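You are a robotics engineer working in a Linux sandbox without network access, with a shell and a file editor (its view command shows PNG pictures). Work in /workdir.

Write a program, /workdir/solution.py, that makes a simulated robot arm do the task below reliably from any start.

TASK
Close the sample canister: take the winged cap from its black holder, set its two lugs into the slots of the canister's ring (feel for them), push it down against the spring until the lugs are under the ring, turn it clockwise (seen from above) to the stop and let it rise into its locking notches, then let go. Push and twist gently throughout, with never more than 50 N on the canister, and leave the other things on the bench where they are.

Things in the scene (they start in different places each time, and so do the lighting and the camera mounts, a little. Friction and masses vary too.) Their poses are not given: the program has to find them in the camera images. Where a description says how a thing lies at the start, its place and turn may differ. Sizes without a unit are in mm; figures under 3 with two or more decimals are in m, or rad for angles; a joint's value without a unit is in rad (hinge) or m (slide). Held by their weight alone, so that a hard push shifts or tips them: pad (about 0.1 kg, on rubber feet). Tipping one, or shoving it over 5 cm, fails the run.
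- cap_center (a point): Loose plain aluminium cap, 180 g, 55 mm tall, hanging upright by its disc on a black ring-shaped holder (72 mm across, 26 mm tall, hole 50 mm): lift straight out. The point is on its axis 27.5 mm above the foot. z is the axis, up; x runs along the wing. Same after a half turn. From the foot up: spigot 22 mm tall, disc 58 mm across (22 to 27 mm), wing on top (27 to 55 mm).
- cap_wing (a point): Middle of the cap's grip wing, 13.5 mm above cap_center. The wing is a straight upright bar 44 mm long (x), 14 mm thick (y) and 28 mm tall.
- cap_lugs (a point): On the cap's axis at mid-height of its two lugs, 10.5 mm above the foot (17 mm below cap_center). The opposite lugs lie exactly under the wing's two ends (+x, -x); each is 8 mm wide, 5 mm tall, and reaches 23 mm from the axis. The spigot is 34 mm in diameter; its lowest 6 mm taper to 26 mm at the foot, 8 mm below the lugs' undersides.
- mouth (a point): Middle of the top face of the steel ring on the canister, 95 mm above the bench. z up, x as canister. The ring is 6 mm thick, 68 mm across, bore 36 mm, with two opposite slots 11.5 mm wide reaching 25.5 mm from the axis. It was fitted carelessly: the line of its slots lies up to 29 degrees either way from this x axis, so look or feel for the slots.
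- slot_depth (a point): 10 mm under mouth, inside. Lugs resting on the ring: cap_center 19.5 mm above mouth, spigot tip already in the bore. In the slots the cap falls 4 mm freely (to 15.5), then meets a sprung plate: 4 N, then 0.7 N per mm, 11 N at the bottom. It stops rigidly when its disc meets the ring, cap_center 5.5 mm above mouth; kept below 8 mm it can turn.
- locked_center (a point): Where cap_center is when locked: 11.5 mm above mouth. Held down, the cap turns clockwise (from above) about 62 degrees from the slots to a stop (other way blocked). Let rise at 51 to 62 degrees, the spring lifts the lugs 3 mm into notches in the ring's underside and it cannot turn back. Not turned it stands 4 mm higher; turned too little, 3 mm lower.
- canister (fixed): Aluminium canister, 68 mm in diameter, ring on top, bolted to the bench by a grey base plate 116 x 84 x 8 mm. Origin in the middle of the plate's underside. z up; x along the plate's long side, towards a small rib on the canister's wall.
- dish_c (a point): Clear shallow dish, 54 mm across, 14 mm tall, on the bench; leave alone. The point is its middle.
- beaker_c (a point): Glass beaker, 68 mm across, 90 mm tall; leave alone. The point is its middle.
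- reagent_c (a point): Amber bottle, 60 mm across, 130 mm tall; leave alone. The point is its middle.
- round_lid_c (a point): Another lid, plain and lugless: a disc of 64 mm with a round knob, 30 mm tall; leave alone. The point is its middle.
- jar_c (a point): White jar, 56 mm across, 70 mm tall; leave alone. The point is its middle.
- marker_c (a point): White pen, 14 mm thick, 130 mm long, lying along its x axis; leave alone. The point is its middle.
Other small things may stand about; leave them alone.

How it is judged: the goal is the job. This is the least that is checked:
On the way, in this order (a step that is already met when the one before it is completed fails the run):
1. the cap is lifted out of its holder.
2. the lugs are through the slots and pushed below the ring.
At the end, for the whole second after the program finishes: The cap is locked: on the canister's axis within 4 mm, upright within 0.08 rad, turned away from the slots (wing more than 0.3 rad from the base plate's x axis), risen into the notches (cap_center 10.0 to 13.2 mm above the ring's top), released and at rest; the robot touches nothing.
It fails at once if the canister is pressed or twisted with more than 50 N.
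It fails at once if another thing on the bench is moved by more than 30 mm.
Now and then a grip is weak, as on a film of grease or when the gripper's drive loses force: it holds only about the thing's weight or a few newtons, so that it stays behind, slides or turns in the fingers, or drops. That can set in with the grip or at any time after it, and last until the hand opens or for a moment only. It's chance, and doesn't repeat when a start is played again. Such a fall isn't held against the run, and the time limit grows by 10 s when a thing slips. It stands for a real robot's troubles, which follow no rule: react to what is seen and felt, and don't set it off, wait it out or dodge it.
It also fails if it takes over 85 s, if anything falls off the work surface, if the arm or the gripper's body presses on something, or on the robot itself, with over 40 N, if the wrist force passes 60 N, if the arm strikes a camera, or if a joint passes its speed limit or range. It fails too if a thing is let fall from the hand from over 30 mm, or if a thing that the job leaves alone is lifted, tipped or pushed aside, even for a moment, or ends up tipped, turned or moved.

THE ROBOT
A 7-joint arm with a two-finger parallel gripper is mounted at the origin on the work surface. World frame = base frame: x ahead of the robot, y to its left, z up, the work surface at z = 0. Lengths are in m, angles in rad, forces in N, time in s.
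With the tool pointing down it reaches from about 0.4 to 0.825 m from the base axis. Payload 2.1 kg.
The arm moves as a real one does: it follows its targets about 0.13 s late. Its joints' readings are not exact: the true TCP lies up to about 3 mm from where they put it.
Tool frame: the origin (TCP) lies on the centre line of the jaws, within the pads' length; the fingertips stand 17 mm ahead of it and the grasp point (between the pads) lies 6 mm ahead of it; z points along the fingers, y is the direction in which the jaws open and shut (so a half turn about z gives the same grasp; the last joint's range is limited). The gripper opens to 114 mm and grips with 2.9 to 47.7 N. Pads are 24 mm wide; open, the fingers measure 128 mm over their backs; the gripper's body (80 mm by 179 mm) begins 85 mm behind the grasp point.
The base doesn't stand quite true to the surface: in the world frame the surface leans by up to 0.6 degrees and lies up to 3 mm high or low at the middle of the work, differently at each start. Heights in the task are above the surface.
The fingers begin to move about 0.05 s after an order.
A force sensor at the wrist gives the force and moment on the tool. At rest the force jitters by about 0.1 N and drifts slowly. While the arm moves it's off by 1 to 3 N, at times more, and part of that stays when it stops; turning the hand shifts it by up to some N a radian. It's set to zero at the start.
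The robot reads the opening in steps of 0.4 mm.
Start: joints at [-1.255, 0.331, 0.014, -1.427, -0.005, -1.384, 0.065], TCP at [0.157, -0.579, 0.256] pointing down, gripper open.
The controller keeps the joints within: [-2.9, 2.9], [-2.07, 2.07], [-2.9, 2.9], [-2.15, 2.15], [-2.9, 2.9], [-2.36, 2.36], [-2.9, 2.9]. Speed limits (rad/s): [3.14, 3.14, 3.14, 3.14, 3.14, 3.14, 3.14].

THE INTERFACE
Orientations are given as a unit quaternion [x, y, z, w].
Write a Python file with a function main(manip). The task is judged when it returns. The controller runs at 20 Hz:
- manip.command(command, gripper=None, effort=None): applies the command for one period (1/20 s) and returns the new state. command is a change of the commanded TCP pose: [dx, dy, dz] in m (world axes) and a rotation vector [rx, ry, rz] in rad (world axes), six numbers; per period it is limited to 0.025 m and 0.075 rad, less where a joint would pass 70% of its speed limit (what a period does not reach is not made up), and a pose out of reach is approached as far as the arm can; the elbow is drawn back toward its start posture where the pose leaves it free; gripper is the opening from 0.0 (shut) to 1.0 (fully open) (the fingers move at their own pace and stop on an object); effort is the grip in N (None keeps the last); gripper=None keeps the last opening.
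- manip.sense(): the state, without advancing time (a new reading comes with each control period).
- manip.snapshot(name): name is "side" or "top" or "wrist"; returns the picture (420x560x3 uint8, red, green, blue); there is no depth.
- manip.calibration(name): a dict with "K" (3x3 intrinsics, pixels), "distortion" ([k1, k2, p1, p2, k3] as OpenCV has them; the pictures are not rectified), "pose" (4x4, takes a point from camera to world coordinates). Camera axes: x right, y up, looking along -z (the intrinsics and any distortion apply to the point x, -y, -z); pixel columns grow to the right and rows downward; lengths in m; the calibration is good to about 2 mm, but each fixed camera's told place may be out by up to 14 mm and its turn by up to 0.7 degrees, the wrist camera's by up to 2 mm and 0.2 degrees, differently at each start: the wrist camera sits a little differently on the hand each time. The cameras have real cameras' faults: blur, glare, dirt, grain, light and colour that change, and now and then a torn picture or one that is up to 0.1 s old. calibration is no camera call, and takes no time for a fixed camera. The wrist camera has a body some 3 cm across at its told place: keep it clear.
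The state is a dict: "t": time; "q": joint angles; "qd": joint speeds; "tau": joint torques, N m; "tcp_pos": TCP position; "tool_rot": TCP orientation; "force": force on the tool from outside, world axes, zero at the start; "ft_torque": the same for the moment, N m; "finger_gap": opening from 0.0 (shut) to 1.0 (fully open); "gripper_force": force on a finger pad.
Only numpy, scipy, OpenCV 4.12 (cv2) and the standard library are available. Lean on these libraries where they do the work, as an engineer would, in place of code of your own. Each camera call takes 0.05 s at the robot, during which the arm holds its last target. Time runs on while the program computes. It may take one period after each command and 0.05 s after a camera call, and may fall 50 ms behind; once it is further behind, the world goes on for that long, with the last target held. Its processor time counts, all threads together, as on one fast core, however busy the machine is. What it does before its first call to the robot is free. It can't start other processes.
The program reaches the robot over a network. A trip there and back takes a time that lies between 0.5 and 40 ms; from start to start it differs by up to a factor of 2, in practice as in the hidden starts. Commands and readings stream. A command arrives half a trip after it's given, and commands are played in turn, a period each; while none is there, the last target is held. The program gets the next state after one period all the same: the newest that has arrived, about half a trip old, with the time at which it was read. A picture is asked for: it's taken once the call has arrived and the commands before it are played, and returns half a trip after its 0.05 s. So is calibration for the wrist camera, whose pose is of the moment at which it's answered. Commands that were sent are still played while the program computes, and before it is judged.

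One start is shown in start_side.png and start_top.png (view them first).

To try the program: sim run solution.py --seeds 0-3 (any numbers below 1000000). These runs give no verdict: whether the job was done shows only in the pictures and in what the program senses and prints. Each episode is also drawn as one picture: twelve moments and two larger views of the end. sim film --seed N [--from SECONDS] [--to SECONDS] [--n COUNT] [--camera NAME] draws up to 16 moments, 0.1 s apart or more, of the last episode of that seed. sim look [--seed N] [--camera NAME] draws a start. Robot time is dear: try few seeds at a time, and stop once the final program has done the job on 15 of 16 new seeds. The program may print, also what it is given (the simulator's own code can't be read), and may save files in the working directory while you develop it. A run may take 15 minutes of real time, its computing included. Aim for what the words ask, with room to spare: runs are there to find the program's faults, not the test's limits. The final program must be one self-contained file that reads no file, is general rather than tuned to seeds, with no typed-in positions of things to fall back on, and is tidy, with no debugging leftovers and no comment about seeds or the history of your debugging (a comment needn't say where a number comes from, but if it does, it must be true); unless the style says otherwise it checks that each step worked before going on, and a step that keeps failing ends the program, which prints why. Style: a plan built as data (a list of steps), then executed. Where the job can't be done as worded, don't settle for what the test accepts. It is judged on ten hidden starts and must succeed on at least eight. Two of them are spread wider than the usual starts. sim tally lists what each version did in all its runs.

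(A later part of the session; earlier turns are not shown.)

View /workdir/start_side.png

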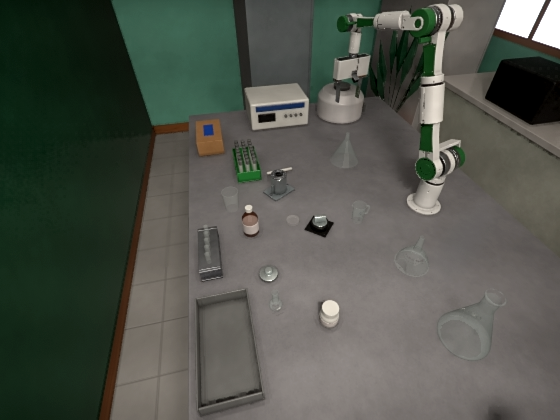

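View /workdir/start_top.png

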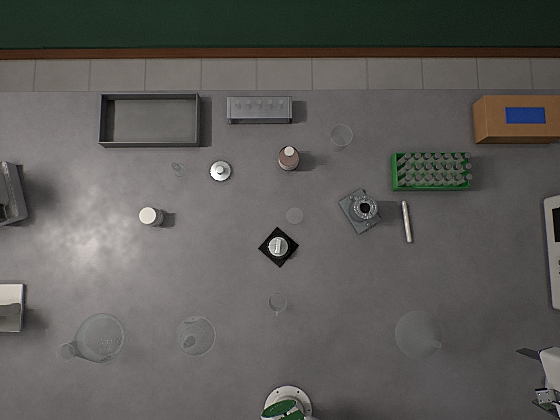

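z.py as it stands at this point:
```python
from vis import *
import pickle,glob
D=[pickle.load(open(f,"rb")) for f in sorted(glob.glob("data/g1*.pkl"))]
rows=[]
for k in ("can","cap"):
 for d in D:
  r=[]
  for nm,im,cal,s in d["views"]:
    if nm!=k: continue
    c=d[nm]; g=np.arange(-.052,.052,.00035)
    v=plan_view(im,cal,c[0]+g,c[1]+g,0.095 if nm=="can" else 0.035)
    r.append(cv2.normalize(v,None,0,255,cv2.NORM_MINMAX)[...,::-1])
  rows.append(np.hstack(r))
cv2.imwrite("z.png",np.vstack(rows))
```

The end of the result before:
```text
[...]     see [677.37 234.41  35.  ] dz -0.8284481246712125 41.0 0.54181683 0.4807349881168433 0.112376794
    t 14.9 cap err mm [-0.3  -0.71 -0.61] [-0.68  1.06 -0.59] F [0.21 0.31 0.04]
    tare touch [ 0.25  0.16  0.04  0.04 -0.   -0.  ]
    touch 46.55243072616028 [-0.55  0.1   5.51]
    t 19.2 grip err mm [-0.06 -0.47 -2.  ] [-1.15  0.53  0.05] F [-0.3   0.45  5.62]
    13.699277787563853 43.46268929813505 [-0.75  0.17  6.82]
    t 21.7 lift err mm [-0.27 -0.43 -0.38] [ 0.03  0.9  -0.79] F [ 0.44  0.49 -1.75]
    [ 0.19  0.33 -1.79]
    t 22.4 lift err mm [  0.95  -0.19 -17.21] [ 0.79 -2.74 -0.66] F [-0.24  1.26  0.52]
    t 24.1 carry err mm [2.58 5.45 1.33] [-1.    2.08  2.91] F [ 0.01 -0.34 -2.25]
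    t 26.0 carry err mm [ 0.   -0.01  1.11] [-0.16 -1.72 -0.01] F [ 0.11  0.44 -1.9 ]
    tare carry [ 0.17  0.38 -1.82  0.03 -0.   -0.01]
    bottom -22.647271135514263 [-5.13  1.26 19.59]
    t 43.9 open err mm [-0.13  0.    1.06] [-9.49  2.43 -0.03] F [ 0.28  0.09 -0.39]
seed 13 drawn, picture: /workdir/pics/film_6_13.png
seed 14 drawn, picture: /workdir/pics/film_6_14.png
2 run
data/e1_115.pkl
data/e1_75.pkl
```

```bash
cd /workdir; cat > lg.py <<'E'
import pickle,sys,numpy as np
from scipy.spatial.transform import Rotation as R
np.set_printoptions(precision=2,suppress=True,linewidth=200,sign=" ",floatmode="fixed")
L,P=pickle.load(open(sys.argv[1],"rb")); st=int(sys.argv[2])
for i,s in enumerate(L):
    if s["tag"] in sys.argv[3:] and i%st==0:
        x=R.from_quat(s["tool_rot"]).apply([1,0,0])
        print("%.2f %s"%(s["t"],s["tag"]),s["cmd"]*1e3,s["tcp_pos"]*1e3,"%.1f %.1f"%(np.degrees(s["yaw"]),np.degrees(np.arctan2(x[1],x[0]))),s["F"],s["M"],"%.1f %.1f"%(s["finger_gap"]*114,s["gripper_force"]))
E
python3 lg.py data/e1_115.pkl 3 touch grip insert ease turn back rise open; python3 lg.py data/e1_75.pkl 3 grip lift
cat > z.py <<'E'
import cv2,numpy as np,pickle
r=[]
for f in ("data/e1_115.pkl","data/e1_75.pkl"):
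    L,P=pickle.load(open(f,"rb")); r+= [p[1][0][...,::-1] for p in P[4:]]
r=(r+[r[0]*0]*3)[:12]
cv2.imwrite("z.png",np.vstack([np.hstack(r[i:i+3]) for i in range(0,12,3)]))
E
python3 z.py
```

View /workdir/z.png

View /workdir/pics/film_6_14.png

```text
14.97 touch [ 678.08  235.72   57.22] [ 675.06  233.30   61.38] 41.5 41.5 [ 0.19  0.35  0.00] [ 0.04 -0.00 -0.00] 40.0 0.0
15.12 touch [ 678.08  235.72   57.22] [ 675.00  233.45   61.37] 41.5 41.5 [ 0.50  0.16  0.18] [ 0.03 -0.00 -0.00] 40.0 0.0
15.27 touch [ 678.08  235.72   56.32] [ 675.17  233.51   61.36] 41.5 41.5 [-0.06  0.13 -0.06] [-0.00  0.00 -0.00] 40.0 0.0
15.42 touch [ 678.08  235.72   55.42] [ 675.62  233.65   61.38] 41.5 41.5 [-0.12 -0.14  0.07] [-0.01 -0.00  0.00] 40.0 0.0
15.57 touch [ 678.08  235.72   54.52] [ 675.81  233.69   60.87] 41.5 41.5 [-0.07 -0.29  0.12] [-0.00  0.00 -0.00] 40.0 0.0
15.72 touch [ 678.08  235.72   53.62] [ 675.51  233.58   59.48] 41.5 41.5 [-0.51 -0.06 -0.32] [-0.00 -0.00 -0.00] 40.0 0.0
15.87 touch [ 678.08  235.72   52.72] [ 675.37  233.53   58.28] 41.5 41.5 [-0.37  0.08 -0.11] [-0.00  0.00 -0.00] 40.0 0.0
16.02 touch [ 678.08  235.72   51.82] [ 675.34  233.47   57.27] 41.5 41.5 [-0.41  0.16 -0.22] [-0.01 -0.00 -0.01] 40.0 0.0
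16.17 touch [ 678.08  235.72   50.92] [ 675.31  233.46   56.33] 41.5 41.5 [-0.08  0.17 -0.07] [ 0.00 -0.00  0.00] 40.0 0.0
16.32 touch [ 678.08  235.72   50.02] [ 675.30  233.48   55.39] 41.5 41.5 [-0.21  0.12 -0.24] [-0.01 -0.00  0.00] 40.0 0.0
16.47 touch [ 678.08  235.72   49.12] [ 675.31  233.44   54.50] 41.5 41.5 [-0.02 -0.17 -0.06] [-0.01  0.01 -0.00] 40.0 0.0
16.62 touch [ 678.08  235.72   48.22] [ 675.29  233.47   53.59] 41.5 41.5 [ 0.20  0.55 -0.10] [-0.00  0.00 -0.00] 40.0 0.0
16.77 touch [ 678.08  235.72   47.32] [ 675.31  233.46   52.70] 41.5 41.5 [-0.10  0.26  0.15] [-0.00  0.00  0.00] 40.0 0.0
16.92 touch [ 678.08  235.72   46.42] [ 675.31  233.46   51.80] 41.5 41.5 [ 0.12 -0.39  0.35] [ 0.00  0.00 -0.00] 40.0 0.0
17.07 touch [ 678.08  235.72   45.52] [ 675.30  233.50   50.90] 41.5 41.5 [-0.32  0.25  0.13] [-0.01  0.00 -0.00] 40.0 0.0
17.22 touch [ 678.08  235.72   44.62] [ 675.28  233.50   49.99] 41.5 41.5 [-0.07  0.23  0.06] [ 0.00  0.00 -0.00] 40.0 0.0
17.37 touch [ 678.08  235.72   43.72] [ 675.28  233.47   49.09] 41.5 41.5 [-0.04  0.46 -0.12] [-0.01 -0.00 -0.00] 40.0 0.0
17.52 touch [ 678.08  235.72   42.82] [ 675.28  233.48   48.20] 41.5 41.5 [-0.05  0.17  0.10] [-0.00  0.01 -0.00] 40.0 0.0
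17.67 touch [ 678.08  235.72   41.92] [ 675.29  233.46   47.31] 41.5 41.5 [-0.19  0.15 -0.08] [-0.00  0.00 -0.00] 40.0 0.0
17.82 touch [ 678.08  235.72   41.02] [ 675.32  233.48   46.72] 41.5 41.5 [-0.66  0.38  1.03] [-0.00  0.01 -0.00] 40.0 0.7
17.97 touch [ 678.08  235.72   40.12] [ 675.30  233.44   46.64] 41.5 41.5 [-0.53  0.36  3.33] [-0.01 -0.00  0.00] 40.0 1.7
18.12 touch [ 678.08  235.72   40.12] [ 675.26  233.45   46.54] 41.5 41.5 [-0.53  0.25  5.37] [-0.05 -0.03 -0.00] 40.0 2.8
18.27 touch [ 678.08  235.72   40.12] [ 675.26  233.46   46.52] 41.5 41.5 [-0.50  0.21  5.59] [-0.06 -0.03 -0.00] 40.0 2.9
18.42 grip [ 678.08  235.72   40.22] [ 675.28  233.45   46.54] 41.5 41.5 [-0.64  0.22  5.66] [-0.07 -0.03 -0.00] 40.0 2.9
18.57 grip [ 678.08  235.72   41.41] [ 675.29  233.45   46.54] 41.5 41.5 [-0.51  0.30  5.65] [-0.06 -0.02  0.00] 40.0 2.9
18.72 grip [ 678.08  235.72   42.98] [ 675.27  233.49   46.55] 41.5 41.5 [-0.68  0.11  5.56] [-0.07 -0.04 -0.00] 40.0 2.9
18.87 grip [ 678.08  235.72   43.77] [ 675.27  233.47   46.54] 41.5 41.5 [-0.58  0.20  5.57] [-0.06 -0.05 -0.01] 40.0 2.9
19.02 grip [ 678.08  235.72   43.77] [ 675.27  233.46   46.53] 41.5 41.5 [-0.54  0.03  5.57] [-0.07 -0.04 -0.00] 40.0 2.9
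19.17 grip [ 678.08  235.72   43.77] [ 675.27  233.46   46.53] 41.5 41.5 [-0.40  0.19  5.73] [-0.07 -0.05  0.00] 40.0 2.9
19.32 grip [ 678.08  235.72   43.77] [ 675.90  232.74   46.55] 41.5 41.6 [-0.10 -0.91  4.60] [-0.14 -0.05 -0.01] 37.7 2.4
19.47 grip [ 678.08  235.72   43.77] [ 676.26  231.86   46.57] 41.5 41.5 [ 0.66 -0.55  4.74] [-0.01 -0.09 -0.01] 19.8 3.1
19.62 grip [ 678.08  235.72   43.77] [ 674.17  233.79   46.53] 41.5 41.6 [-0.52 -0.58  5.66] [-0.07 -0.09  0.00] 13.7 43.4
19.77 grip [ 678.08  235.72   43.77] [ 674.18  233.83   46.55] 41.5 41.6 [-0.34 -0.90  5.83] [-0.09 -0.07  0.00] 13.7 43.4
19.92 grip [ 678.08  235.72   43.77] [ 674.20  233.70   46.52] 41.5 41.6 [-0.91  1.50  7.26] [ 0.21  0.07 -0.00] 13.7 43.5
20.07 grip [ 678.08  235.72   43.77] [ 674.20  233.77   46.55] 41.5 41.6 [-0.37  0.16  6.51] [-0.09 -0.08 -0.00] 13.7 43.5
20.22 grip [ 678.08  235.72   43.77] [ 674.16  233.77   46.52] 41.5 41.6 [-0.47 -0.40  6.49] [-0.10 -0.08  0.00] 13.7 43.4
20.37 grip [ 678.08  235.72   43.77] [ 674.20  233.77   46.54] 41.5 41.6 [-0.49 -0.15  6.63] [-0.11 -0.08  0.00] 13.7 43.5
26.43 insert [ 506.70 -113.56  141.86] [ 503.84 -115.81  147.59] 38.5 38.5 [-0.00  0.07  0.06] [-0.00 -0.00 -0.01] 13.7 43.1
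26.58 insert [ 506.69 -113.56  140.06] [ 503.74 -115.79  146.67] 38.5 38.5 [ 0.43 -0.05  0.48] [-0.00  0.00  0.00] 13.7 43.1
26.73 insert [ 506.70 -113.56  138.26] [ 503.93 -115.82  145.63] 38.5 38.5 [-0.17 -0.51  0.06] [-0.00  0.00 -0.00] 13.7 43.1
26.88 insert [ 506.70 -113.57  136.46] [ 504.05 -115.83  143.93] 38.5 38.5 [-0.38 -0.60  0.30] [ 0.00  0.01  0.01] 13.7 43.1
27.03 insert [ 506.68 -113.59  134.66] [ 503.96 -115.80  141.45] 38.5 38.5 [ 0.06 -0.27 -0.05] [-0.00  0.00  0.01] 13.7 43.1
27.18 insert [ 506.69 -113.59  132.86] [ 503.92 -115.82  139.24] 38.5 38.5 [ 0.20 -0.30  0.20] [ 0.01  0.01 -0.00] 13.7 43.1
27.33 insert [ 506.69 -113.60  131.06] [ 503.89 -115.86  137.24] 38.5 38.5 [ 0.83 -0.03  0.40] [-0.00  0.00 -0.01] 13.7 43.1
27.48 insert [ 506.71 -113.60  129.26] [ 503.90 -115.85  135.38] 38.5 38.5 [ 0.37 -0.04  0.35] [ 0.00  0.01 -0.00] 13.7 43.1
27.63 insert [ 506.72 -113.61  127.76] [ 503.93 -115.86  133.57] 38.5 38.5 [ 0.20 -0.08  0.34] [ 0.00  0.01 -0.00] 13.7 43.1
27.78 insert [ 506.71 -113.61  126.86] [ 503.63 -116.16  132.47] 38.5 38.5 [-0.77 -0.37  1.15] [-0.06  0.03  0.00] 13.7 43.1
27.93 insert [ 506.69 -113.63  125.96] [ 503.32 -116.36  131.78] 38.5 38.4 [-0.73 -0.59  1.75] [-0.13  0.05  0.00] 13.7 43.1
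28.08 insert [ 506.68 -113.66  125.06] [ 502.91 -116.46  130.41] 38.5 38.1 [-0.03 -1.39  0.73] [-0.23  0.07  0.00] 13.7 43.1
28.23 insert [ 506.67 -113.70  124.16] [ 502.91 -116.48  129.60] 38.5 38.3 [-0.32 -1.07  1.12] [-0.27  0.07 -0.00] 13.7 43.1
28.38 insert [ 506.66 -113.73  123.26] [ 503.05 -116.53  128.63] 38.5 38.4 [-0.91 -1.26  1.34] [-0.25  0.16  0.01] 13.7 43.1
28.53 insert [ 506.63 -113.77  122.36] [ 503.16 -116.59  127.70] 38.5 38.5 [-0.84 -0.98  1.25] [-0.24  0.23 -0.00] 13.7 43.1
28.68 insert [ 506.60 -113.81  121.46] [ 503.21 -116.64  126.83] 38.5 38.5 [-1.72 -1.23  1.42] [-0.23  0.29  0.01] 13.7 43.1
28.83 insert [ 506.55 -113.84  120.56] [ 503.25 -116.67  125.94] 38.5 38.6 [-1.37 -1.07  3.18] [-0.18  0.34  0.00] 13.7 43.2
28.98 insert [ 506.50 -113.87  119.66] [ 503.25 -116.69  125.78] 38.5 38.6 [-2.91 -0.63  5.38] [-0.08  0.68 -0.00] 13.7 43.2
29.13 insert [ 506.40 -113.88  118.76] [ 503.24 -116.73  124.75] 38.5 38.6 [-3.29 -0.53  6.20] [-0.05  0.76  0.01] 13.7 43.1
29.28 insert [ 506.30 -113.90  117.86] [ 503.23 -116.74  123.72] 38.5 38.6 [-3.14 -0.36  7.01] [-0.04  0.81  0.00] 13.7 43.2
29.43 insert [ 506.20 -113.91  116.96] [ 503.23 -116.78  122.85] 38.5 38.6 [-3.32 -0.14  7.41] [-0.01  0.82 -0.00] 13.7 43.2
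29.58 insert [ 506.10 -113.92  116.06] [ 503.20 -116.76  122.12] 38.5 38.6 [-3.30 -0.36  8.34] [-0.01  0.84  0.00] 13.7 43.2
29.73 insert [ 505.99 -113.92  115.16] [ 503.20 -116.76  121.38] 38.5 38.6 [-3.60  0.24  8.65] [ 0.01  0.86  0.00] 13.7 43.2
29.88 insert [ 505.88 -113.91  114.26] [ 503.19 -116.78  120.65] 38.5 38.6 [-3.68 -0.23  9.05] [ 0.02  0.87  0.00] 13.7 43.2
30.03 insert [ 505.77 -113.92  113.36] [ 503.19 -116.76  119.92] 38.5 38.6 [-3.59 -0.11  9.55] [ 0.03  0.88  0.00] 13.7 43.2
30.18 insert [ 505.66 -113.91  112.46] [ 503.18 -116.79  119.18] 38.5 38.6 [-3.91 -0.16 10.07] [ 0.04  0.90  0.01] 13.7 43.2
30.33 insert [ 505.54 -113.92  111.56] [ 503.17 -116.81  118.42] 38.5 38.6 [-3.98  0.33 10.38] [ 0.05  0.91  0.00] 13.7 43.2
30.48 insert [ 505.42 -113.91  110.66] [ 503.19 -116.79  117.70] 38.5 38.6 [-4.15 -0.00 11.17] [ 0.07  0.92 -0.00] 13.7 43.2
30.63 insert [ 505.30 -113.91  109.76] [ 503.14 -116.80  116.96] 38.5 38.6 [-3.57  0.03 11.78] [ 0.08  0.93 -0.00] 13.7 43.2
30.78 insert [ 505.20 -113.91  108.86] [ 503.13 -116.82  116.21] 38.5 38.6 [-3.31  0.17 11.76] [ 0.09  0.95 -0.01] 13.7 43.2
30.93 insert [ 505.08 -113.90  107.96] [ 503.16 -116.80  115.89] 38.5 38.6 [-4.22  0.74 15.04] [ 0.16  1.09 -0.00] 13.7 43.2
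31.08 insert [ 504.95 -113.87  107.06] [ 503.14 -116.80  115.82] 38.5 38.6 [-5.24  1.06 18.15] [ 0.23  1.31 -0.01] 13.7 43.3
31.23 insert [ 504.95 -113.87  107.06] [ 503.14 -116.79  115.80] 38.5 38.6 [-5.44  1.51 20.05] [ 0.30  1.43  0.00] 13.7 43.1
31.38 insert [ 504.95 -113.87  107.06] [ 503.15 -116.77  115.80] 38.5 38.6 [-5.13  1.26 19.59] [ 0.29  1.39 -0.00] 13.7 43.0
31.71 ease [ 504.95 -113.87  107.36] [ 503.14 -116.77  115.79] 38.5 38.6 [-5.16  1.32 19.83] [ 0.30  1.40 -0.00] 13.7 43.0
31.86 ease [ 504.95 -113.87  107.66] [ 503.17 -116.76  115.81] 38.5 38.6 [-5.31  1.40 19.82] [ 0.31  1.42 -0.00] 13.7 43.0
32.01 ease [ 504.95 -113.87  107.96] [ 503.15 -116.78  115.79] 38.5 38.6 [-5.34  1.47 19.98] [ 0.32  1.43 -0.00] 13.7 43.0
32.16 ease [ 504.95 -113.87  108.26] [ 503.14 -116.79  115.79] 38.5 38.6 [-5.23  1.55 19.96] [ 0.32  1.40 -0.00] 13.7 43.0
32.31 ease [ 504.95 -113.87  108.56] [ 503.14 -116.76  115.79] 38.5 38.6 [-4.87  1.29 19.80] [ 0.29  1.32 -0.01] 13.7 43.0
32.46 ease [ 504.95 -113.87  108.86] [ 503.11 -116.78  115.79] 38.5 38.6 [-4.72  1.24 19.64] [ 0.28  1.25 -0.01] 13.7 43.0
32.61 ease [ 504.95 -113.87  109.16] [ 503.14 -116.77  115.80] 38.5 38.6 [-4.27  1.21 19.29] [ 0.26  1.18 -0.01] 13.7 43.0
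32.76 ease [ 504.95 -113.87  109.46] [ 503.13 -116.76  115.79] 38.5 38.6 [-4.05  1.18 19.10] [ 0.24  1.10 -0.01] 13.7 43.0
32.91 ease [ 504.95 -113.87  109.76] [ 503.12 -116.77  115.80] 38.5 38.6 [-3.72  0.96 18.84] [ 0.22  1.03 -0.01] 13.7 43.0
33.06 ease [ 504.95 -113.87  110.06] [ 503.12 -116.78  115.80] 38.5 38.6 [-3.38  0.97 18.63] [ 0.19  0.95 -0.00] 13.7 43.0
33.21 ease [ 504.95 -113.87  110.36] [ 503.14 -116.74  115.82] 38.5 38.6 [-3.01  0.66 17.61] [ 0.16  0.88 -0.00] 13.7 42.9
33.36 ease [ 504.95 -113.87  110.66] [ 503.15 -116.80  115.83] 38.5 38.6 [-3.28  0.72 17.49] [ 0.18  0.86  0.00] 13.7 43.0
33.51 ease [ 504.95 -113.87  110.96] [ 503.13 -116.79  115.83] 38.5 38.6 [-2.89  0.55 16.71] [ 0.08  0.78  0.00] 13.7 42.9
33.66 ease [ 504.95 -113.87  111.26] [ 503.13 -116.79  115.86] 38.5 38.6 [-2.45  0.18 15.38] [ 0.03  0.69 -0.00] 13.7 42.9
33.81 ease [ 504.95 -113.87  111.56] [ 503.14 -116.78  115.87] 38.5 38.6 [-2.04 -0.22 14.40] [ 0.01  0.61 -0.01] 13.7 42.9
33.96 ease [ 504.95 -113.87  111.86] [ 503.11 -116.79  115.87] 38.5 38.6 [-1.94 -0.26 13.51] [-0.03  0.53  0.01] 13.7 42.8
34.11 ease [ 504.95 -113.87  112.16] [ 503.10 -116.77  115.87] 38.5 38.6 [-1.61 -0.36 12.69] [-0.06  0.45  0.00] 13.7 42.8
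34.26 ease [ 504.95 -113.87  112.46] [ 503.10 -116.76  115.90] 38.5 38.6 [-1.38 -0.51 11.86] [-0.10  0.36 -0.00] 13.7 42.8
34.41 ease [ 504.95 -113.87  112.76] [ 503.11 -116.76  115.93] 38.5 38.6 [-0.72 -0.81 11.07] [-0.13  0.29 -0.00] 13.7 42.8
34.56 ease [ 504.95 -113.87  112.86] [ 503.09 -116.76  115.95] 38.5 38.6 [-0.47 -0.82 10.31] [-0.16  0.22 -0.00] 13.7 42.8
34.71 ease [ 504.95 -113.87  112.86] [ 503.11 -116.75  115.96] 38.5 38.6 [-0.56 -0.82 10.21] [-0.17  0.20 -0.00] 13.7 42.8
34.86 turn [ 504.94 -113.89  112.86] [ 503.08 -116.75  115.96] 36.2 38.5 [-0.75 -0.78  9.95] [-0.16  0.24  0.03] 13.7 42.8
35.01 turn [ 504.91 -113.92  112.86] [ 502.99 -116.67  116.33] 32.8 36.0 [-1.83 -0.66  9.73] [-0.19  0.33  0.08] 13.7 42.8
35.16 turn [ 504.86 -113.93  112.86] [ 502.98 -116.59  116.88] 29.3 32.7 [-2.10 -1.10 10.01] [-0.17  0.35  0.07] 13.7 42.8
35.31 turn [ 504.82 -113.96  112.86] [ 502.92 -116.48  117.39] 25.9 29.2 [-0.80 -0.00  9.11] [-0.16  0.33  0.05] 13.7 42.8
35.46 turn [ 504.78 -113.98  112.86] [ 502.92 -116.44  117.58] 22.5 25.8 [-1.17 -1.08  9.56] [-0.13  0.33  0.06] 13.7 42.8
35.61 turn [ 504.75 -114.00  112.86] [ 502.95 -116.38  117.62] 19.0 22.4 [-1.37 -0.79 10.25] [-0.12  0.32  0.05] 13.7 42.8
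35.76 turn [ 504.73 -114.02  112.86] [ 502.92 -116.28  117.59] 15.6 18.9 [-1.56 -0.92 10.48] [-0.10  0.33  0.05] 13.7 42.8
35.91 turn [ 504.68 -114.04  112.86] [ 502.83 -116.23  117.56] 12.1 15.5 [-1.84 -1.12  9.03] [-0.07  0.35  0.06] 13.7 42.8
36.06 turn [ 504.63 -114.07  112.86] [ 502.78 -116.15  117.52] 8.7 12.1 [-1.24 -0.38  9.34] [-0.05  0.35  0.05] 13.7 42.8
36.21 turn [ 504.59 -114.08  112.86] [ 502.79 -116.07  117.50] 5.3 8.6 [-1.24 -0.66  9.64] [-0.02  0.35  0.05] 13.7 42.8
36.36 turn [ 504.55 -114.08  112.86] [ 502.80 -115.96  117.50] 1.8 5.2 [-1.80  0.64 10.01] [-0.01  0.33  0.05] 13.7 42.8
36.51 turn [ 504.50 -114.06  112.86] [ 502.85 -115.89  117.51] -1.6 1.7 [-0.88 -0.01  9.91] [ 0.00  0.32  0.04] 13.7 42.8
36.66 turn [ 504.46 -114.07  112.86] [ 502.86 -115.85  117.52] -5.0 -1.7 [-1.24  0.10  9.04] [ 0.01  0.31  0.05] 13.7 42.8
36.81 turn [ 504.43 -114.07  112.86] [ 502.83 -115.77  117.51] -8.5 -5.1 [-1.42  0.03  9.93] [ 0.02  0.31  0.04] 13.7 42.8
36.96 turn [ 504.39 -114.08  112.86] [ 502.84 -115.72  117.52] -11.9 -8.6 [-1.52 -0.40  9.76] [ 0.02  0.30  0.04] 13.7 42.8
37.11 turn [ 504.34 -114.08  112.86] [ 502.80 -115.61  117.49] -13.6 -11.8 [-0.98 -0.66  9.03] [ 0.02  0.29  0.04] 13.7 42.8
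37.26 turn [ 504.31 -114.10  112.86] [ 502.81 -115.59  117.50] -14.5 -13.3 [-1.46 -0.62  9.75] [ 0.02  0.28  0.04] 13.7 42.8
37.41 turn [ 504.28 -114.12  112.86] [ 502.84 -115.57  117.51] -15.4 -14.2 [-1.02 -0.54  9.66] [ 0.01  0.29  0.04] 13.7 42.8
37.56 turn [ 504.24 -114.13  112.86] [ 502.85 -115.52  117.40] -16.2 -15.1 [-1.50 -0.82 10.00] [ 0.02  0.34  0.05] 13.7 42.8
37.71 turn [ 504.19 -114.15  112.86] [ 502.90 -115.50  117.33] -17.1 -15.9 [-1.53  0.11 10.10] [ 0.03  0.38  0.05] 13.7 42.8
37.86 turn [ 504.13 -114.16  112.86] [ 502.93 -115.47  117.26] -17.9 -16.8 [-1.57 -0.68  9.75] [ 0.05  0.42  0.04] 13.7 42.8
38.01 turn [ 504.10 -114.18  112.86] [ 502.99 -115.43  117.17] -18.8 -17.7 [-1.66 -0.13 10.31] [ 0.05  0.45  0.05] 13.7 42.8
38.16 turn [ 504.05 -114.18  112.86] [ 503.02 -115.43  117.10] -19.7 -18.5 [-1.71  0.07 10.39] [ 0.05  0.47  0.05] 13.7 42.8
38.31 turn [ 503.99 -114.19  112.86] [ 503.08 -115.37  117.04] -20.5 -19.4 [-2.65 -0.43 10.58] [ 0.06  0.50  0.05] 13.7 42.8
38.46 turn [ 503.92 -114.20  112.86] [ 503.13 -115.37  116.96] -21.4 -20.2 [-1.76 -0.13  9.98] [ 0.06  0.52  0.05] 13.7 42.8
38.61 turn [ 503.85 -114.20  112.86] [ 503.17 -115.33  116.91] -22.2 -21.1 [-2.43  0.17 10.22] [ 0.07  0.54  0.06] 13.7 42.8
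38.76 turn [ 503.79 -114.20  112.86] [ 503.21 -115.29  116.88] -23.1 -22.0 [-2.15 -0.20  9.83] [ 0.06  0.56  0.05] 13.7 42.8
38.91 turn [ 503.72 -114.21  112.86] [ 503.16 -115.34  116.89] -24.0 -22.7 [-2.93  0.02  9.73] [ 0.08  0.55  0.13] 13.7 42.8
39.06 turn [ 503.63 -114.22  112.86] [ 503.07 -115.49  116.90] -24.8 -23.5 [-2.28 -1.09  9.51] [ 0.09  0.56  0.15] 13.7 42.8
39.21 turn [ 503.56 -114.24  112.86] [ 502.94 -115.69  116.90] -25.7 -24.3 [-2.43 -0.21  9.73] [ 0.11  0.56  0.18] 13.7 42.8
39.36 turn [ 503.49 -114.25  112.86] [ 502.95 -115.68  116.91] -26.5 -24.9 [-2.39 -0.53  9.86] [ 0.10  0.56  0.40] 13.7 42.9
39.51 turn [ 503.49 -114.25  112.86] [ 502.96 -115.65  116.89] -26.5 -25.2 [-2.34 -0.62  9.75] [-0.00  0.56  0.54] 13.7 43.0
39.66 turn [ 503.49 -114.25  112.86] [ 502.95 -115.66  116.90] -26.5 -25.3 [-2.24 -0.66  9.65] [-0.00  0.55  0.56] 13.7 43.0
39.81 back [ 503.49 -114.25  112.86] [ 502.93 -115.63  116.89] -25.3 -25.1 [-1.97 -0.84  9.94] [-0.02  0.55  0.47] 13.7 43.0
39.96 back [ 503.49 -114.25  112.86] [ 502.94 -115.73  116.90] -24.1 -24.5 [-2.13 -0.08  9.30] [ 0.06  0.47  0.17] 13.7 42.8
40.11 back [ 503.49 -114.25  112.86] [ 502.98 -115.78  117.02] -22.9 -23.9 [-2.43 -0.49  9.75] [ 0.02  0.44  0.01] 13.7 42.7
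40.26 rise [ 503.44 -114.26  113.46] [ 503.10 -115.81  117.22] -22.5 -23.1 [-2.35 -0.48  9.94] [ 0.00  0.41 -0.03] 13.7 42.7
40.41 rise [ 503.37 -114.27  114.36] [ 503.11 -115.80  117.62] -22.5 -22.8 [-1.90 -0.34  8.74] [-0.02  0.42 -0.02] 13.7 42.6
40.56 rise [ 503.32 -114.28  115.26] [ 503.07 -115.79  118.26] -22.5 -22.7 [-1.54 -0.30  8.40] [-0.05  0.30 -0.02] 13.7 42.6
40.71 rise [ 503.28 -114.30  116.16] [ 503.08 -115.77  118.92] -22.5 -22.7 [-0.63 -0.82  8.32] [-0.08  0.18 -0.03] 13.7 42.6
40.86 rise [ 503.26 -114.32  117.06] [ 503.03 -115.74  119.55] -22.5 -22.7 [-0.17 -0.69  7.77] [-0.11  0.04 -0.03] 13.7 42.6
41.01 rise [ 503.26 -114.34  117.96] [ 503.03 -115.77  120.12] -22.5 -22.7 [-0.26 -0.62  7.51] [-0.12  0.03 -0.03] 13.7 42.6
41.16 rise [ 503.26 -114.36  118.86] [ 503.02 -115.75  120.65] -22.5 -22.7 [-0.01 -0.51  6.89] [-0.12  0.02 -0.03] 13.7 42.6
41.31 rise [ 503.26 -114.38  119.76] [ 502.99 -115.75  121.17] -22.5 -22.7 [-0.06 -0.76  6.56] [-0.13  0.03 -0.02] 13.7 42.6
41.46 rise [ 503.26 -114.40  120.66] [ 502.96 -115.74  121.72] -22.5 -22.7 [-0.15 -0.81  5.70] [-0.14  0.04 -0.02] 13.7 42.6
41.61 rise [ 503.28 -114.42  121.26] [ 502.93 -115.74  122.03] -22.5 -22.7 [ 4.99 -2.61 -4.38] [-0.48 -0.98 -0.01] 13.7 42.3
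41.76 rise [ 503.28 -114.42  121.26] [ 502.92 -115.76  122.07] -22.5 -22.7 [ 6.02 -3.20 -6.37] [-0.54 -1.18 -0.01] 13.7 42.2
42.08 open [ 503.28 -114.42  121.26] [ 502.96 -115.76  122.10] -22.5 -22.7 [ 5.93 -3.20 -6.93] [-0.55 -1.15 -0.02] 13.7 42.2
42.23 open [ 503.28 -114.42  121.26] [ 500.82 -113.90  124.04] -22.5 -22.2 [-0.40 -0.63  2.61] [ 0.01  0.00  0.00] 27.4 0.0
42.38 open [ 503.28 -114.42  121.26] [ 500.78 -114.59  124.95] -22.5 -22.3 [-0.21 -0.30  1.82] [-0.01 -0.00 -0.00] 39.2 0.0
42.53 open [ 503.28 -114.42  121.26] [ 500.27 -115.83  125.33] -22.5 -22.4 [-0.20  0.08  1.39] [-0.01  0.01  0.00] 40.0 0.0
42.68 open [ 503.28 -114.42  121.26] [ 500.27 -117.04  125.69] -22.5 -22.6 [-0.05 -0.46  1.50] [-0.00  0.00  0.00] 40.0 0.0
42.83 open [ 503.27 -114.43  121.83] [ 500.28 -117.32  125.81] -22.5 -22.6 [ 0.42 -0.33  1.49] [-0.00 -0.01  0.01] 40.0 0.0
42.98 open [ 503.23 -114.57  129.25] [ 500.18 -116.95  127.77] -22.5 -22.6 [-0.07 -0.95  1.74] [-0.00 -0.00  0.01] 40.0 0.0
43.13 open [ 503.15 -114.79  142.07] [ 500.31 -116.82  136.31] -22.5 -22.5 [-0.42  0.26  0.55] [ 0.00 -0.00  0.00] 40.0 0.0
43.28 open [ 503.07 -115.04  156.23] [ 500.45 -117.09  149.49] -22.5 -22.5 [-0.40 -1.12  0.43] [-0.01 -0.00  0.01] 40.0 0.0
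43.43 open [ 503.00 -115.25  167.69] [ 500.47 -117.36  163.18] -22.5 -22.5 [-0.09 -0.23  0.13] [-0.01 -0.01  0.02] 40.0 0.0
43.58 open [ 502.97 -115.33  172.41] [ 500.41 -117.54  173.33] -22.5 -22.5 [ 0.31 -0.05  2.07] [-0.01 -0.00  0.00] 40.0 0.0
43.73 open [ 502.97 -115.33  172.41] [ 500.23 -117.57  176.71] -22.5 -22.5 [-0.21 -0.33  1.30] [-0.01  0.00  0.00] 40.0 0.0
43.88 open [ 502.97 -115.33  172.41] [ 500.04 -117.53  176.83] -22.5 -22.5 [ 0.17 -0.31  1.40] [-0.01  0.00 -0.00] 40.0 0.0
19.99 grip [ 619.95  242.11   44.68] [ 618.23  239.94   47.56] -51.5 -51.5 [-2.12 -0.18  8.86] [-0.02  0.47  0.00] 40.0 4.4
20.14 grip [ 619.95  242.11   46.31] [ 618.20  239.93   47.52] -51.5 -51.5 [-1.78 -0.13  8.82] [ 0.04  0.35 -0.00] 40.0 4.5
20.29 grip [ 619.95  242.11   47.54] [ 618.20  239.93   47.57] -51.5 -51.5 [-0.42  0.39  7.14] [ 0.13  0.05  0.00] 40.0 3.7
20.44 grip [ 619.95  242.11   47.64] [ 618.23  239.95   47.61] -51.5 -51.5 [-0.29  0.19  6.29] [ 0.12  0.02 -0.00] 40.0 3.1
20.59 grip [ 619.95  242.11   47.64] [ 618.21  239.95   47.59] -51.5 -51.5 [-0.43  0.21  6.03] [ 0.12  0.04 -0.00] 40.0 3.1
20.74 grip [ 619.95  242.11   47.64] [ 618.20  239.92   47.59] -51.5 -51.5 [-0.36  0.09  5.93] [ 0.11  0.05 -0.00] 40.0 3.0
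20.89 grip [ 619.95  242.11   47.64] [ 618.73  239.94   47.59] -51.5 -51.5 [-0.33  0.16  5.81] [ 0.06  0.02  0.00] 25.1 3.0
21.04 grip [ 619.95  242.11   47.64] [ 618.10  239.28   47.61] -51.5 -51.3 [-0.69 -0.29  4.98] [ 0.05  0.01  0.01] 14.1 13.5
21.19 grip [ 619.95  242.11   47.64] [ 618.12  239.26   47.59] -51.5 -51.3 [-0.92 -0.38  5.40] [ 0.04  0.04  0.01] 14.1 11.2
21.34 grip [ 619.95  242.11   47.64] [ 618.12  239.28   47.61] -51.5 -51.3 [-0.97 -0.18  5.33] [ 0.03  0.06  0.01] 14.1 11.2
21.49 grip [ 619.95  242.11   47.64] [ 618.11  239.29   47.60] -51.5 -51.3 [-1.07 -0.39  5.02] [ 0.03  0.08  0.01] 14.1 11.2
21.64 grip [ 619.95  242.11   47.64] [ 618.13  239.29   47.62] -51.5 -51.3 [-1.30 -0.33  5.01] [ 0.02  0.10  0.01] 14.1 11.2
21.79 grip [ 619.95  242.11   47.64] [ 618.14  239.29   47.63] -51.5 -51.3 [-1.14 -0.29  5.19] [ 0.03  0.09  0.01] 14.1 11.2
21.94 grip [ 619.95  242.11   47.64] [ 618.13  239.25   47.63] -51.5 -51.3 [-0.96 -0.20  5.10] [ 0.03  0.09  0.01] 14.1 11.2
22.25 lift [ 619.95  242.11   51.59] [ 618.13  239.32   47.75] -51.5 -51.3 [-0.18 -0.19  1.21] [-0.02 -0.04  0.01] 14.1 10.3
22.40 lift [ 619.95  242.11   61.02] [ 617.15  239.46   51.49] -51.5 -51.4 [ 0.55  0.16 -0.87] [ 0.07 -0.13 -0.00] 14.1 11.2
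22.55 lift [ 619.95  242.11   72.27] [ 615.67  239.19   62.58] -51.5 -51.4 [-0.73  0.88 -1.21] [-0.01 -0.01  0.00] 14.1 11.2
22.70 lift [ 619.95  242.11   81.69] [ 616.29  239.20   75.67] -51.5 -51.5 [ 0.63  0.70 -0.94] [ 0.02  0.00  0.01] 9.1 0.0
22.85 lift [ 619.95  242.11   85.64] [ 618.93  240.29   85.16] -51.5 -51.5 [-0.39  0.23  0.42] [-0.00  0.00 -0.01] 0.4 0.0
23.00 lift [ 619.95  242.11   85.64] [ 618.19  239.94   87.65] -51.5 -51.5 [-0.24  0.19 -0.51] [-0.01 -0.01  0.01] 0.4 0.0
23.15 lift [ 619.95  242.11   85.64] [ 618.04  239.86   87.66] -51.5 -51.5 [-0.27 -0.03 -0.60] [-0.00 -0.01  0.01] 0.4 0.0
23.46 lift [ 619.95  242.11   96.29] [ 617.91  239.84   88.40] -51.5 -51.5 [ 0.07 -0.67 -1.49] [-0.01 -0.01  0.01] 0.4 0.0
23.61 lift [ 619.95  242.11  136.85] [ 617.31  239.71  107.69] -51.5 -51.5 [-1.51  0.27 -1.17] [-0.00 -0.00  0.01] 0.4 0.0
23.76 lift [ 619.95  242.11  177.41] [ 618.56  240.04  149.24] -51.5 -51.5 [ 1.08 -0.65 -0.68] [-0.01 -0.01  0.01] 0.4 0.0
```

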